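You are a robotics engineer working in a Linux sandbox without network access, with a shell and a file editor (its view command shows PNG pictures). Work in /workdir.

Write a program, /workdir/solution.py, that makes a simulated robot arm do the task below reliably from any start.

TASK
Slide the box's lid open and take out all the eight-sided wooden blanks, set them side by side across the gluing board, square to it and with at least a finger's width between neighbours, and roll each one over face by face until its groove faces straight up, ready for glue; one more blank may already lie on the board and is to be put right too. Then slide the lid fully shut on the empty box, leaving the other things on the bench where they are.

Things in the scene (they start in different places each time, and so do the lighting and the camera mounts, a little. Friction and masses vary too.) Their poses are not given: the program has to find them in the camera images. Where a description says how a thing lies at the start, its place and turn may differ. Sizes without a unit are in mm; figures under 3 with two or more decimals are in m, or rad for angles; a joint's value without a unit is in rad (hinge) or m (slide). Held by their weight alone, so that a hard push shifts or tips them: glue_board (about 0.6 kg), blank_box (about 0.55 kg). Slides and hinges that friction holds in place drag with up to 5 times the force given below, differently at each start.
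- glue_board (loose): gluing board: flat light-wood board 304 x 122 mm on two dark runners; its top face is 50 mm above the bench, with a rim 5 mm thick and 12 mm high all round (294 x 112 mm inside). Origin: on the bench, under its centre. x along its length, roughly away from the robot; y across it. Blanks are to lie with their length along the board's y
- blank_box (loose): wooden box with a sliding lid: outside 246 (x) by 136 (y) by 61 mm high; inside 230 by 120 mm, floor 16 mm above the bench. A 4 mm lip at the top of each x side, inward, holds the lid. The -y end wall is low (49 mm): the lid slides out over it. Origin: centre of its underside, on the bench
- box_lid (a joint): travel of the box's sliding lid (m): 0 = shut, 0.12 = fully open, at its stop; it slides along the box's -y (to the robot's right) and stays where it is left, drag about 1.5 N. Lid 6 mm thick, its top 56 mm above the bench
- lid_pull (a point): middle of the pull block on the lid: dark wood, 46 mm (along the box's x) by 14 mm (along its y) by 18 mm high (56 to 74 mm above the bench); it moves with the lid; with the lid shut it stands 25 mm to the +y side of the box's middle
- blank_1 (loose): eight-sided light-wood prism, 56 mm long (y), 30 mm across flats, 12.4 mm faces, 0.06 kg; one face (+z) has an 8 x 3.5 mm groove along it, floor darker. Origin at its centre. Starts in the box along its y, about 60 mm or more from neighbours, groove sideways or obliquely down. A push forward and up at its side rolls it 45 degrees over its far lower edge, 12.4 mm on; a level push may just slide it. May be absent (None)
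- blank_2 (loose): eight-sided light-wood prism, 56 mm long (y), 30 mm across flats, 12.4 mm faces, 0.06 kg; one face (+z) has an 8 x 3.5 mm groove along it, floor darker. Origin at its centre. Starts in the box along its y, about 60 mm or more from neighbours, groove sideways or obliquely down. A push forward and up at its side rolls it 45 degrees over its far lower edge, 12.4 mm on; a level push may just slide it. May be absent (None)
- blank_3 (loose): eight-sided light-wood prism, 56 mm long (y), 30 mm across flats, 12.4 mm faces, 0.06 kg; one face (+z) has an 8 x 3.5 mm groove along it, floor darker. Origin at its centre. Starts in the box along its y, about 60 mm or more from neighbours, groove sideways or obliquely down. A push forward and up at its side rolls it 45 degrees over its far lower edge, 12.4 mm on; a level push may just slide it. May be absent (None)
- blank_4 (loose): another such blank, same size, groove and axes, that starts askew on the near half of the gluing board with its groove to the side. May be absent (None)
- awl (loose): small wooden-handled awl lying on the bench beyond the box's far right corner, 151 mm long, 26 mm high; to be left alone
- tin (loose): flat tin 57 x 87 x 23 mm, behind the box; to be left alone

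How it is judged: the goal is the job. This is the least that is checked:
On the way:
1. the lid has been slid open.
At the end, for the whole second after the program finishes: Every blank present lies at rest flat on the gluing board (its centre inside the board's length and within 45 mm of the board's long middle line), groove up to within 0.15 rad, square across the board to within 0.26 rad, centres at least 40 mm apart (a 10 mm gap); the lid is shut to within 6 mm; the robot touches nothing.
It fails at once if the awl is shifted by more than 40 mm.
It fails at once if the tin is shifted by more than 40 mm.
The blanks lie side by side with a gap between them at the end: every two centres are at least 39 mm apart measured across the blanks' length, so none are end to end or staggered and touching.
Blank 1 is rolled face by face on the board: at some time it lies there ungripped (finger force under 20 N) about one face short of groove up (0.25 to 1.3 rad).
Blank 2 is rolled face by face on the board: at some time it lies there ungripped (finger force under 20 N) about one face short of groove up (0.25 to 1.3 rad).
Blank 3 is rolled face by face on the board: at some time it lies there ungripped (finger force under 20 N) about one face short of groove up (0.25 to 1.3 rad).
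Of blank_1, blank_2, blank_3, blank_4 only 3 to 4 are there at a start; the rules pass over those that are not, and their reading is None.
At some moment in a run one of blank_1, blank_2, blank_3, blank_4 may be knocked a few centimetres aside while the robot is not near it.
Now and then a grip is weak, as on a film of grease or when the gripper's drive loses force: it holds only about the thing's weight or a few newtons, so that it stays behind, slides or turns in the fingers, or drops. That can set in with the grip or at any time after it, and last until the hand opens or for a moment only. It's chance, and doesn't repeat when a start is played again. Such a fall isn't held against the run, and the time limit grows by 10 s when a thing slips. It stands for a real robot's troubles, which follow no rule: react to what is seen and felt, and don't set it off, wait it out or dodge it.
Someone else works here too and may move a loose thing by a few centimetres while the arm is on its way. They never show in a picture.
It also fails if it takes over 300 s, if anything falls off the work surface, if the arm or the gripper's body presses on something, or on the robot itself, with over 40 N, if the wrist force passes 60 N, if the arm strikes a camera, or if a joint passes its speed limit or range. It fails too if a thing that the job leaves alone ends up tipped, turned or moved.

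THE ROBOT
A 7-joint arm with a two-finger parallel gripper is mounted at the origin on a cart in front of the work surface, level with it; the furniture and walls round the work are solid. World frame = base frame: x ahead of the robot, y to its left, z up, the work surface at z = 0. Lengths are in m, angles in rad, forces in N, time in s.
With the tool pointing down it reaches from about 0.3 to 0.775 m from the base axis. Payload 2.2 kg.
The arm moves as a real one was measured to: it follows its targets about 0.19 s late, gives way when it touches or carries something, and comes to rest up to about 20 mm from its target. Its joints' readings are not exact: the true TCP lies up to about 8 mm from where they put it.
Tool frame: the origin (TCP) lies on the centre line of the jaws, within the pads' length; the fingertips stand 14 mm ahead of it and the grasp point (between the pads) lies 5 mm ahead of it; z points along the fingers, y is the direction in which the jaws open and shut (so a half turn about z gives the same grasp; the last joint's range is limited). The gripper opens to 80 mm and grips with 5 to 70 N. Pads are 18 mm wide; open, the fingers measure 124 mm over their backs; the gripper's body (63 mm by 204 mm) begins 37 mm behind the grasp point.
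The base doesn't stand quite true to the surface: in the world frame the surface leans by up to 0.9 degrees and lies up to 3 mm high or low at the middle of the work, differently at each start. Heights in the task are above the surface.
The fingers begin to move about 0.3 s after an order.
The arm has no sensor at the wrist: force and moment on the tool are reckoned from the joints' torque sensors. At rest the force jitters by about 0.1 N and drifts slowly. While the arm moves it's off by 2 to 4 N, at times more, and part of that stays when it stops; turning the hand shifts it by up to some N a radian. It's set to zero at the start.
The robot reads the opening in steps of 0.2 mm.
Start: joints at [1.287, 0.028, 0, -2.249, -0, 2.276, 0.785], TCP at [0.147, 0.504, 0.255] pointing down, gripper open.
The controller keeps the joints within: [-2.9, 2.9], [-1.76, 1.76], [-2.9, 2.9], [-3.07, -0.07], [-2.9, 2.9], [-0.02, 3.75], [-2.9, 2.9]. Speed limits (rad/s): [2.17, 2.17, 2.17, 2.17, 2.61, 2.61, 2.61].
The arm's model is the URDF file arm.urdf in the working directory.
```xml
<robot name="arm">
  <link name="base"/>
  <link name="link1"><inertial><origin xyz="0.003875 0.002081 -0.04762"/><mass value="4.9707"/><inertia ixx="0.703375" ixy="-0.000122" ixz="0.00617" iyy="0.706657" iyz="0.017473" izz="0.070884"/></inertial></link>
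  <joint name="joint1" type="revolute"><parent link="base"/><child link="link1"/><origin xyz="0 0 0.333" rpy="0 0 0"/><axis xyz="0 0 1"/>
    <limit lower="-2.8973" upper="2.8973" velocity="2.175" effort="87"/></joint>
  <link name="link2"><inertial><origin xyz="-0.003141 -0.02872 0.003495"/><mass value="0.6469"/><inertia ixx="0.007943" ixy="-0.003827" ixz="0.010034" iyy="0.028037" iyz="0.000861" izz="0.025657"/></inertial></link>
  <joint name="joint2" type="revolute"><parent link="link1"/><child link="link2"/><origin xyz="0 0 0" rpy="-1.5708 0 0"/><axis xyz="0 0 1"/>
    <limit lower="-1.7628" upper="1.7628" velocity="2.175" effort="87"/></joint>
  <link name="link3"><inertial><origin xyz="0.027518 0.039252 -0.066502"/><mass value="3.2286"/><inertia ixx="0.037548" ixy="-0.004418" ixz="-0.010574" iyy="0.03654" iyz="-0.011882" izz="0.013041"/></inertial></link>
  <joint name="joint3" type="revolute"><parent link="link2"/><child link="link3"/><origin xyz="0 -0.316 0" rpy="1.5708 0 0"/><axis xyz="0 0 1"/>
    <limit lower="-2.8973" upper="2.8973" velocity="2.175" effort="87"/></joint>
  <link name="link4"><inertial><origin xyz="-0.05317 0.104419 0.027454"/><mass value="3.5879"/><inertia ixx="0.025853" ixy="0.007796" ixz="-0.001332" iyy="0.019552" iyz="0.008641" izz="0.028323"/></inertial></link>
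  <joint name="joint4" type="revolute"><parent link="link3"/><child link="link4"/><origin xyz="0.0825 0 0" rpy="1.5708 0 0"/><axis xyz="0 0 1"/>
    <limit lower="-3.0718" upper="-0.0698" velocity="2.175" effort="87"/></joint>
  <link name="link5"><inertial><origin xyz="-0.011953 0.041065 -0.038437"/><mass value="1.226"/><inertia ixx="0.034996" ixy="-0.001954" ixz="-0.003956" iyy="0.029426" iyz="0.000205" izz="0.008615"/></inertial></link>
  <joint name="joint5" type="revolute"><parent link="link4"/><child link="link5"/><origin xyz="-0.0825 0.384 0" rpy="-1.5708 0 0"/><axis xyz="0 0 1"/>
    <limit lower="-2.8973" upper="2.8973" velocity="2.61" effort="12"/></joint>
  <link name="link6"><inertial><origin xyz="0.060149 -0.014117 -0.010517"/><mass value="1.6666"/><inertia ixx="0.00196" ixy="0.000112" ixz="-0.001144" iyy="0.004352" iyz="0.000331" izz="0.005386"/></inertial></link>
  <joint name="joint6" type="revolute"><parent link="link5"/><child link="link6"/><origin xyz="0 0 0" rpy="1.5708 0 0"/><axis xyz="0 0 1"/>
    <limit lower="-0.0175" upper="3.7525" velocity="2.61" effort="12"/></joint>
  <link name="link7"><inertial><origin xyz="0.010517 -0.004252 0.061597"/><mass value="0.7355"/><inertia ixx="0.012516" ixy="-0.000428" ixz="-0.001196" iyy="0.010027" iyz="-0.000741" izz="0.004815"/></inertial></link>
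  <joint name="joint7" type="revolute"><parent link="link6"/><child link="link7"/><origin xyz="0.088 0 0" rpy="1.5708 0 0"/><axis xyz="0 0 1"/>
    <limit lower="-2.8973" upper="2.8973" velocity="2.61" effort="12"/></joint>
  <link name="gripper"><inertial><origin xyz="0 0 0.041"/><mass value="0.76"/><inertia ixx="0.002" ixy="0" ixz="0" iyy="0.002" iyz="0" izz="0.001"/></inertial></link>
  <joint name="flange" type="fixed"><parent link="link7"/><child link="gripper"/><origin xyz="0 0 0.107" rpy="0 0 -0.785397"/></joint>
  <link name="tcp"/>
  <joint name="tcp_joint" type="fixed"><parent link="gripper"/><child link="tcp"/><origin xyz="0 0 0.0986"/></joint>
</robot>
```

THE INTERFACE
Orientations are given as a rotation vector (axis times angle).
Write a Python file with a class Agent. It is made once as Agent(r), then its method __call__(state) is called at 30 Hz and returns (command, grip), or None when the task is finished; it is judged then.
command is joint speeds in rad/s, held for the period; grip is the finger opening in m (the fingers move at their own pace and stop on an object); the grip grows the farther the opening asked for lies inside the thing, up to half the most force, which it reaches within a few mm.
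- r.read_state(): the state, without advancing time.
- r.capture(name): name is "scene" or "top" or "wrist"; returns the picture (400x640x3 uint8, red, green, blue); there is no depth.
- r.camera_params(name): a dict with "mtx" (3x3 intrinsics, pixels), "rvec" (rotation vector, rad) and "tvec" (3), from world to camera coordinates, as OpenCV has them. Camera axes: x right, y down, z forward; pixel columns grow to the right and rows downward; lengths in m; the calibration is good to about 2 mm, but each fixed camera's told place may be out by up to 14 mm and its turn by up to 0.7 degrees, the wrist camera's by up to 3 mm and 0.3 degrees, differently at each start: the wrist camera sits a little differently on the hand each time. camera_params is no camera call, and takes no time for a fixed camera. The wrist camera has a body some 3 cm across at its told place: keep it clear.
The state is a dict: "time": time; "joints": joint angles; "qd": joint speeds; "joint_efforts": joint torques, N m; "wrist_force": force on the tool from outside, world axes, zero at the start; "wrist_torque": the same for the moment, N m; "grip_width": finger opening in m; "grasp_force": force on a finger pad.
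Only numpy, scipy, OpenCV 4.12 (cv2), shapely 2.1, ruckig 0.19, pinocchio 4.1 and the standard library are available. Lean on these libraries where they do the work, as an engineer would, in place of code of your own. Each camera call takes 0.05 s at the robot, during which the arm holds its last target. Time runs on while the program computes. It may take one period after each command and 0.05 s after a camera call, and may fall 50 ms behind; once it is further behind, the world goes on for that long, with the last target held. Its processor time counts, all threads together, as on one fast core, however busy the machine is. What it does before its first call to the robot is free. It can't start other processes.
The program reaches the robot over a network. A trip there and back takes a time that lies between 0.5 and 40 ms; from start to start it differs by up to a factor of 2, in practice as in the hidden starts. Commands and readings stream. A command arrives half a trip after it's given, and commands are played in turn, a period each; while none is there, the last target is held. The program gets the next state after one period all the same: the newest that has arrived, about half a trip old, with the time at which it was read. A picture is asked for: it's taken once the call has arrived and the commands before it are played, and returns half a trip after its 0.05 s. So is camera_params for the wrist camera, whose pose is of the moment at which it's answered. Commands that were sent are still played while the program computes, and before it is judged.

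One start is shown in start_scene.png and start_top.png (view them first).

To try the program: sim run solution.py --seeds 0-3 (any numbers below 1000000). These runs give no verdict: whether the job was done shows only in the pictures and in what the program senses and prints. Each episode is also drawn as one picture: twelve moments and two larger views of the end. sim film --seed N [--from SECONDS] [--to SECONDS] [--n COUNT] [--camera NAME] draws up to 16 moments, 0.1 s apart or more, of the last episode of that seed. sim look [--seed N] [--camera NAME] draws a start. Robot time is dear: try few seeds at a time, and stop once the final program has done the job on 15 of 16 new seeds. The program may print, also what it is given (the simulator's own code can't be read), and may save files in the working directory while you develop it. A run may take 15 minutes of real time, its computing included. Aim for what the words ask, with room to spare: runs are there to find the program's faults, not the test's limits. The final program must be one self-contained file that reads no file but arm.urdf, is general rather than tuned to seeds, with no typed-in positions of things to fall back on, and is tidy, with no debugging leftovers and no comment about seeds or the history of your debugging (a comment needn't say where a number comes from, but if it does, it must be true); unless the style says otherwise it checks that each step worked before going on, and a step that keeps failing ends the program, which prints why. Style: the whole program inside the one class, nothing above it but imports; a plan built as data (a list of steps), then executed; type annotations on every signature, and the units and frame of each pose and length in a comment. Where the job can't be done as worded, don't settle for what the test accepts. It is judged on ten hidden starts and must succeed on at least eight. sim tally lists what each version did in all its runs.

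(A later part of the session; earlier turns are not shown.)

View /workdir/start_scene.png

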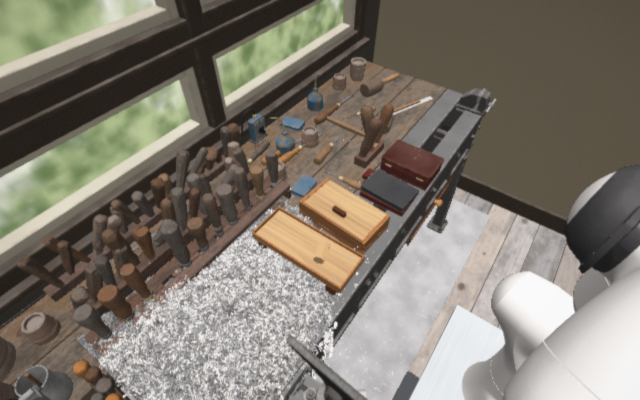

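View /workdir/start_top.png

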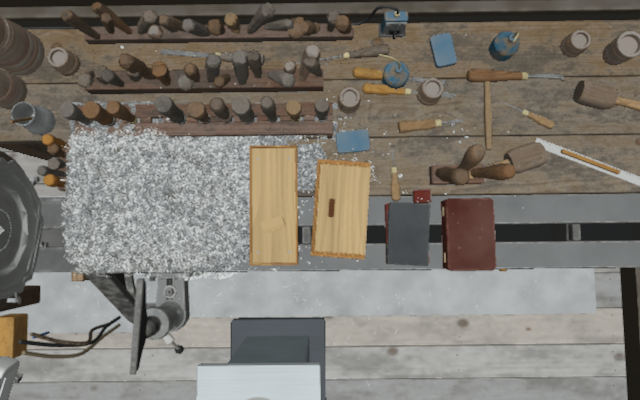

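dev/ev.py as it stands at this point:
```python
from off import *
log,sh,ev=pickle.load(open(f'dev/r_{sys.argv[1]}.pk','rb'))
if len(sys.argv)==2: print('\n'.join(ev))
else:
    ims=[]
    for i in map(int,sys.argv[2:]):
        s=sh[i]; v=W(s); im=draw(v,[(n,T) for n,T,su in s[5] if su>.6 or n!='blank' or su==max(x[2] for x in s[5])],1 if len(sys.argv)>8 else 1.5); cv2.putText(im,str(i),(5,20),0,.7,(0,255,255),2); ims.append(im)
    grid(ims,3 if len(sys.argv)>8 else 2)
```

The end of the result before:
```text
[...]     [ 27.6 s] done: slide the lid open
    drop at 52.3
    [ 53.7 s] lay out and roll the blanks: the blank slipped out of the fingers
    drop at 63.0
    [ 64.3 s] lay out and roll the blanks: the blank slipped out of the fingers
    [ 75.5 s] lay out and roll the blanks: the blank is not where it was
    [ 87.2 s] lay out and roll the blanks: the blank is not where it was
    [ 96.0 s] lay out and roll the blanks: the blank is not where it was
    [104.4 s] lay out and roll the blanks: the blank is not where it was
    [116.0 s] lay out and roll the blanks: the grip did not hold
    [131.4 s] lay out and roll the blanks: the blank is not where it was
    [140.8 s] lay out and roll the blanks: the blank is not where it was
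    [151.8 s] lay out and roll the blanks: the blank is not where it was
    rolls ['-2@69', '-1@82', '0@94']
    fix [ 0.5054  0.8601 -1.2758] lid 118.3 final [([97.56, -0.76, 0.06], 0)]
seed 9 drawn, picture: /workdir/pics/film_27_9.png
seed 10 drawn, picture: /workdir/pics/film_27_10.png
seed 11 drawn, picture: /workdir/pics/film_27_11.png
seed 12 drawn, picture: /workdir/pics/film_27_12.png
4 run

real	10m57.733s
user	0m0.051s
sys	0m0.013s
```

```bash
cd /workdir; python dev/ev.py 166776 | head -12| cut -c1-110; for t in 147201 160788 173990; do echo == $t; python dev/ev.py $t | awk '$1>50 && $1<135' | grep -v -E " (lid|box|board) \[|groove 0" | cut -c1-100; done; python - <<'E'
import pickle,cv2,numpy as np
ims=[]
for tag,ts in (('147201',(66.5,94,105,109,121,123.5)),('160788',(58,88,92,108,110.5,112)),('173990',(57,68,72,75,86,113)),('166776',(8,9.7,9.7))):
    sh=pickle.load(open(f'dev/r_{tag}.pk','rb'))[1]
    for t in ts:
        i=int(np.argmin([abs(s[4]['time']-t) for s in sh])); im=cv2.imdecode(sh[i][1],1)[:,:,::-1].copy(); cv2.putText(im,f"{tag} #{i} {sh[i][4]['time']:.0f}",(5,20),0,.7,(0,255,255),2); ims.append(im)
cv2.imwrite('dev/m.png',np.vstack([np.hstack(ims[i:i+3]) for i in range(0,12,3)])); cv2.imwrite('dev/m2.png',np.vstack([np.hstack(ims[i:i+3]) for i in range(12,21,3)]))
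E
```

View /workdir/dev/m.png

View /workdir/dev/m2.png

```text
0.0 SAY done: find the box and the board
2.5 #1 board [ 0.5533 -0.0264  0.0491 -0.0156 -0.0171 -0.0926] 1.00
2.5 #1   blank(board) [-0.0883  0.0014  0.     -0.1461] groove -2 [0.83] hand [ 56.6873  66.6056 181.6312]
4.7 #2 box [ 0.5594 -0.2097 -0.0024 -0.0206 -0.016  -0.0316] 1.00
4.7 #2 lid [ 0.5588 -0.2287 -0.002  -0.0206 -0.016  -0.0316] 1.00
6.4 #3 fingers [ 0.56   -0.1955  0.1004 -0.015   0.0201  1.539 ] 0.88
6.4 SAY done: calibrate the wrist camera
8.0 #4 box [ 0.5578 -0.2057 -0.0007 -0.0205 -0.0161 -0.0316] 1.00
8.0 #4 lid [ 0.5573 -0.2248 -0.0004 -0.0205 -0.0161 -0.0316] 1.00
9.8 #5 lid [ 0.5581 -0.2219 -0.0004 -0.0206 -0.016  -0.027 ] 0.44
9.8 SAY slide the lid open: the box has been moved
11.4 #6 box [ 0.558  -0.2057 -0.0007 -0.02   -0.0161 -0.0322] 1.00
== 147201
56.2 #21   blank(board) [-0.023  -0.205  -0.0376 -0.065 ] groove None [0.91] hand [ -1.5161 -15.6634
56.2 #21   blank(board) [-0.0861 -0.2151 -0.0375 -0.1082] groove None [0.9] hand [ 60.7847   1.142  
56.2 #21   blank(board) [ 0.0359 -0.2228 -0.0375 -0.0582] groove None [0.88] hand [-61.4689  -1.2567
58.4 #22   blank(board) [-0.022  -0.2018 -0.0363 -0.0587] groove 3 [0.93] hand [-0.7566 -2.7108 60.8
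63.0 SAY lay out and roll the blanks: the blank slipped out of the fingers
66.8 #24   blank(board) [-0.0862 -0.215  -0.037  -0.1055] groove None [0.9] hand [ 60.6364   0.2584 
66.8 #24   blank(board) [ 0.0358 -0.2228 -0.037  -0.0589] groove None [0.9] hand [-61.6491  -2.0142 
68.3 #25   blank(board) [-0.0553 -0.1157 -0.0533 -0.0548] groove 1 [] hand [ 56.9019 -31.7811 243.08
70.4 #26   blank(board) [-0.0539 -0.1121 -0.0512 -0.0546] groove 1 [] hand [-0.6676  3.9233 76.9353]
77.6 #28   blank(board) [-0.095   0.0001 -0.0004  0.0008] groove 1 [1.] hand [0.2408 7.9122 8.5666]
84.0 #31   blank(board) [ 0.0359 -0.223  -0.0369 -0.0596] groove None [0.93] hand [-61.603   -1.6399
84.0 #31   blank(board) [-0.0861 -0.2152 -0.0369 -0.1058] groove None [0.9] hand [ 60.6758   0.6254 
86.2 #32   blank(board) [ 0.0367 -0.2204 -0.0359 -0.0527] groove -3 [0.96] hand [-1.1542 -2.1148 60.
90.8 SAY lay out and roll the blanks: the blank slipped out of the fingers
94.5 #34   blank(board) [ 0.0113 -0.1986 -0.0371  0.1117] groove None [0.94] hand [-39.2279 -19.1523
94.5 #34   blank(board) [-0.0859 -0.2153 -0.037  -0.1087] groove None [0.93] hand [ 60.645   -0.0796
96.6 #35   blank(board) [ 0.0118 -0.1959 -0.0359  0.1427] groove -3 [1.] hand [-1.2118 -2.1711 60.16
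101.3 SAY lay out and roll the blanks: the blank slipped out of the fingers
104.9 #37   blank(board) [-0.086  -0.2152 -0.0377 -0.1048] groove None [0.9] hand [ 60.6348   0.8217
106.5 #38   blank(board) [-0.0839 -0.2141 -0.0356 -0.1096] groove 2 [] hand [ 76.2107  72.2972 225.3
109.6 #39   blank(board) [ 0.0586 -0.0193 -0.0553  0.0073] groove None [] hand [-58.7184  18.5509 24
109.6 #39   blank(board) [-0.1219 -0.0123 -0.0485 -0.0103] groove None [] hand [121.4713  12.3417 23
111.7 #40   blank(board) [ 0.0546 -0.0214 -0.0529  0.0212] groove None [] hand [ 3.5525 -5.6995 78.6
113.1 SAY lay out and roll the blanks: the hand met something in its way
117.5 #42   blank(board) [-0.0874 -0.2156 -0.0373 -0.1082] groove None [0.9] hand [ 60.5642   0.9825
119.0 #43   blank(board) [-0.0852 -0.2142 -0.0349 -0.111 ] groove 2 [] hand [ 77.3903  72.6306 224.6
122.0 #44   blank(board) [-0.1351 -0.0134 -0.025   0.0656] groove None [] hand [135.5483   3.297  21
124.8 SAY lay out and roll the blanks: the blank is not where it was
130.0 #47   blank(board) [-0.0873 -0.215  -0.0375 -0.1073] groove None [0.9] hand [ 60.589    0.5696
131.6 #48   blank(board) [ 0.0321 -0.0904 -0.0494 -0.047 ] groove 1 [] hand [-29.3969 -61.6055 239.1
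133.6 SAY lay out and roll the blanks: the blank is not where it was
== 160788
54.3 #20   blank(board) [ 0.0155 -0.0015  0.0393  0.0051] groove None [1.] hand [ 0.1632 -0.2702 19.
59.3 #21   blank(board) [ 0.0152 -0.0001  0.     -0.0037] groove -3 [0.93] hand [-15.623   54.3321 1
61.4 #22   blank(board) [ 0.014   0.0011 -0.001   0.0003] groove -3 [0.96] hand [ 0.9449 -1.3742 43.
67.0 #24   blank(board) [ 0.0025  0.0003 -0.001   0.0009] groove -3 [1.] hand [ 0.1299 -0.2995  8.19
69.0 #25   blank(board) [ 0.0141 -0.     -0.001  -0.001 ] groove -2 [1.] hand [ 0.4023  0.1214 22.90
71.2 #26   blank(board) [ 0.0259 -0.0002 -0.001  -0.0051] groove -1 [1.] hand [ 0.3454  0.2668 23.39
77.6 #29   blank(board) [ 0.0761 -0.2481 -0.0387  0.0349] groove None [0.94] hand [-66.3286   1.9807
79.7 #30   blank(board) [ 0.0771 -0.2452 -0.0373  0.0438] groove 2 [1.] hand [-1.5859 -2.4318 61.389
84.4 SAY lay out and roll the blanks: the blank slipped out of the fingers
88.2 #32   blank(board) [-0.0013 -0.2448 -0.0391 -0.4074] groove 1 [0.91] hand [ 10.9857   0.9651 21
90.3 #33   blank(board) [ 0.0003 -0.2411 -0.0378 -0.4054] groove 1 [0.94] hand [ 0.1289 -3.5986 62.3
94.2 SAY lay out and roll the blanks: the grip did not hold
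98.3 #35   blank(board) [-0.0003 -0.2456 -0.0387 -0.4216] groove 1 [0.95] hand [ 10.1718   1.3992 21
100.2 #36   blank(board) [ 0.0014 -0.2416 -0.0376 -0.4024] groove 1 [0.94] hand [ 0.0588 -4.3122 62.
105.0 SAY lay out and roll the blanks: the blank slipped out of the fingers
112.7 SAY lay out and roll the blanks: the blank is not where it was
118.7 #43   blank(board) [ 0.0608 -0.0902 -0.0477  0.043 ] groove None [] hand [-63.3685 -57.4935 23
120.9 SAY lay out and roll the blanks: the blank is not where it was
129.3 SAY lay out and roll the blanks: the blank is not where it was
== 173990
53.7 SAY lay out and roll the blanks: the blank slipped out of the fingers
57.5 #21   blank(board) [ 0.0329 -0.2307 -0.0391 -0.2158] groove None [1.] hand [-36.784  -21.6052 2
57.5 #21   blank(board) [ 0.0709 -0.246  -0.0391 -0.1257] groove None [0.96] hand [-78.2366  -7.7473
57.5 #21   blank(board) [-0.0588 -0.2133 -0.0391  0.3475] groove None [0.93] hand [ 37.6578 -46.227 
59.6 #22   blank(board) [-0.0577 -0.2091 -0.0375  0.355 ] groove None [1.] hand [-2.3473 -3.38   62.
64.3 SAY lay out and roll the blanks: the blank slipped out of the fingers
68.1 #24   blank(board) [ 0.0323 -0.231  -0.0394 -0.2196] groove None [1.] hand [-37.1974 -21.1183 2
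68.1 #24   blank(board) [ 0.0703 -0.2465 -0.0394 -0.1297] groove None [0.96] hand [-78.5423  -7.2572
73.3 #26   blank(board) [ 0.1099 -0.01   -0.0473 -0.0025] groove None [] hand [-109.9294    8.5955  
75.5 SAY lay out and roll the blanks: the blank is not where it was
79.8 #29   blank(board) [ 0.033  -0.2306 -0.0387 -0.2156] groove None [1.] hand [-36.871  -21.3861 2
79.8 #29   blank(board) [ 0.0711 -0.2459 -0.0387 -0.1254] groove None [0.96] hand [-78.3277  -7.5608
84.9 #31   blank(board) [ 0.1108 -0.0093 -0.0478  0.0326] groove None [] hand [-110.4834   11.801   
87.2 SAY lay out and roll the blanks: the blank is not where it was
91.7 #34   blank(board) [ 0.0329 -0.2302 -0.0393 -0.218 ] groove None [1.] hand [-36.7548 -21.2164 2
91.7 #34   blank(board) [ 0.0709 -0.2457 -0.0393 -0.1258] groove None [0.96] hand [-78.2078  -7.16  
93.4 #35   blank(board) [-0.0129 -0.0904  0.0083  0.0032] groove None [] hand [ 12.6374 -60.184  181
96.0 SAY lay out and roll the blanks: the blank is not where it was
100.1 #38   blank(board) [ 0.0329 -0.2306 -0.0382 -0.2165] groove None [1.] hand [-36.5748 -21.8428 
100.1 #38   blank(board) [ 0.071  -0.2459 -0.0381 -0.1259] groove None [0.96] hand [-78.0706  -8.002
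101.8 #39   blank(board) [-0.013  -0.0907  0.0084  0.0054] groove None [] hand [ 12.4953 -59.7426 18
104.4 SAY lay out and roll the blanks: the blank is not where it was
108.5 #42   blank(board) [ 0.0329 -0.2306 -0.039  -0.2185] groove None [1.] hand [-37.0153 -21.3511 
108.5 #42   blank(board) [ 0.0709 -0.246  -0.0389 -0.1265] groove None [0.96] hand [-78.4671  -7.377
110.3 #43   blank(board) [ 0.0555 -0.0898 -0.0539  0.0748] groove 1 [] hand [-59.8849 -55.5646 243.7
112.4 #44   blank(board) [ 0.0572 -0.0933 -0.0544  0.0114] groove None [] hand [ -0.9538 -12.9471  8
116.0 SAY lay out and roll the blanks: the grip did not hold
121.0 #46   blank(board) [ 0.0332 -0.2306 -0.0385 -0.2152] groove None [1.] hand [-36.867  -21.6662 
121.0 #46   blank(board) [ 0.0713 -0.2459 -0.0385 -0.1249] groove None [0.92] hand [-78.3603  -7.822
129.2 #49   blank(board) [ 0.0344 -0.2313 -0.0401 -0.2058] groove None [] hand [-30.29   -23.8851 23
129.2 #49   blank(board) [ 0.0713 -0.2453 -0.0369 -0.13  ] groove None [] hand [-70.3628 -12.4892 22
129.2 #49   blank(board) [ 0.062  -0.2386  0.0073 -0.1326] groove None [] hand [-60.2626 -18.0651 18
131.4 SAY lay out and roll the blanks: the blank is not where it was
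```

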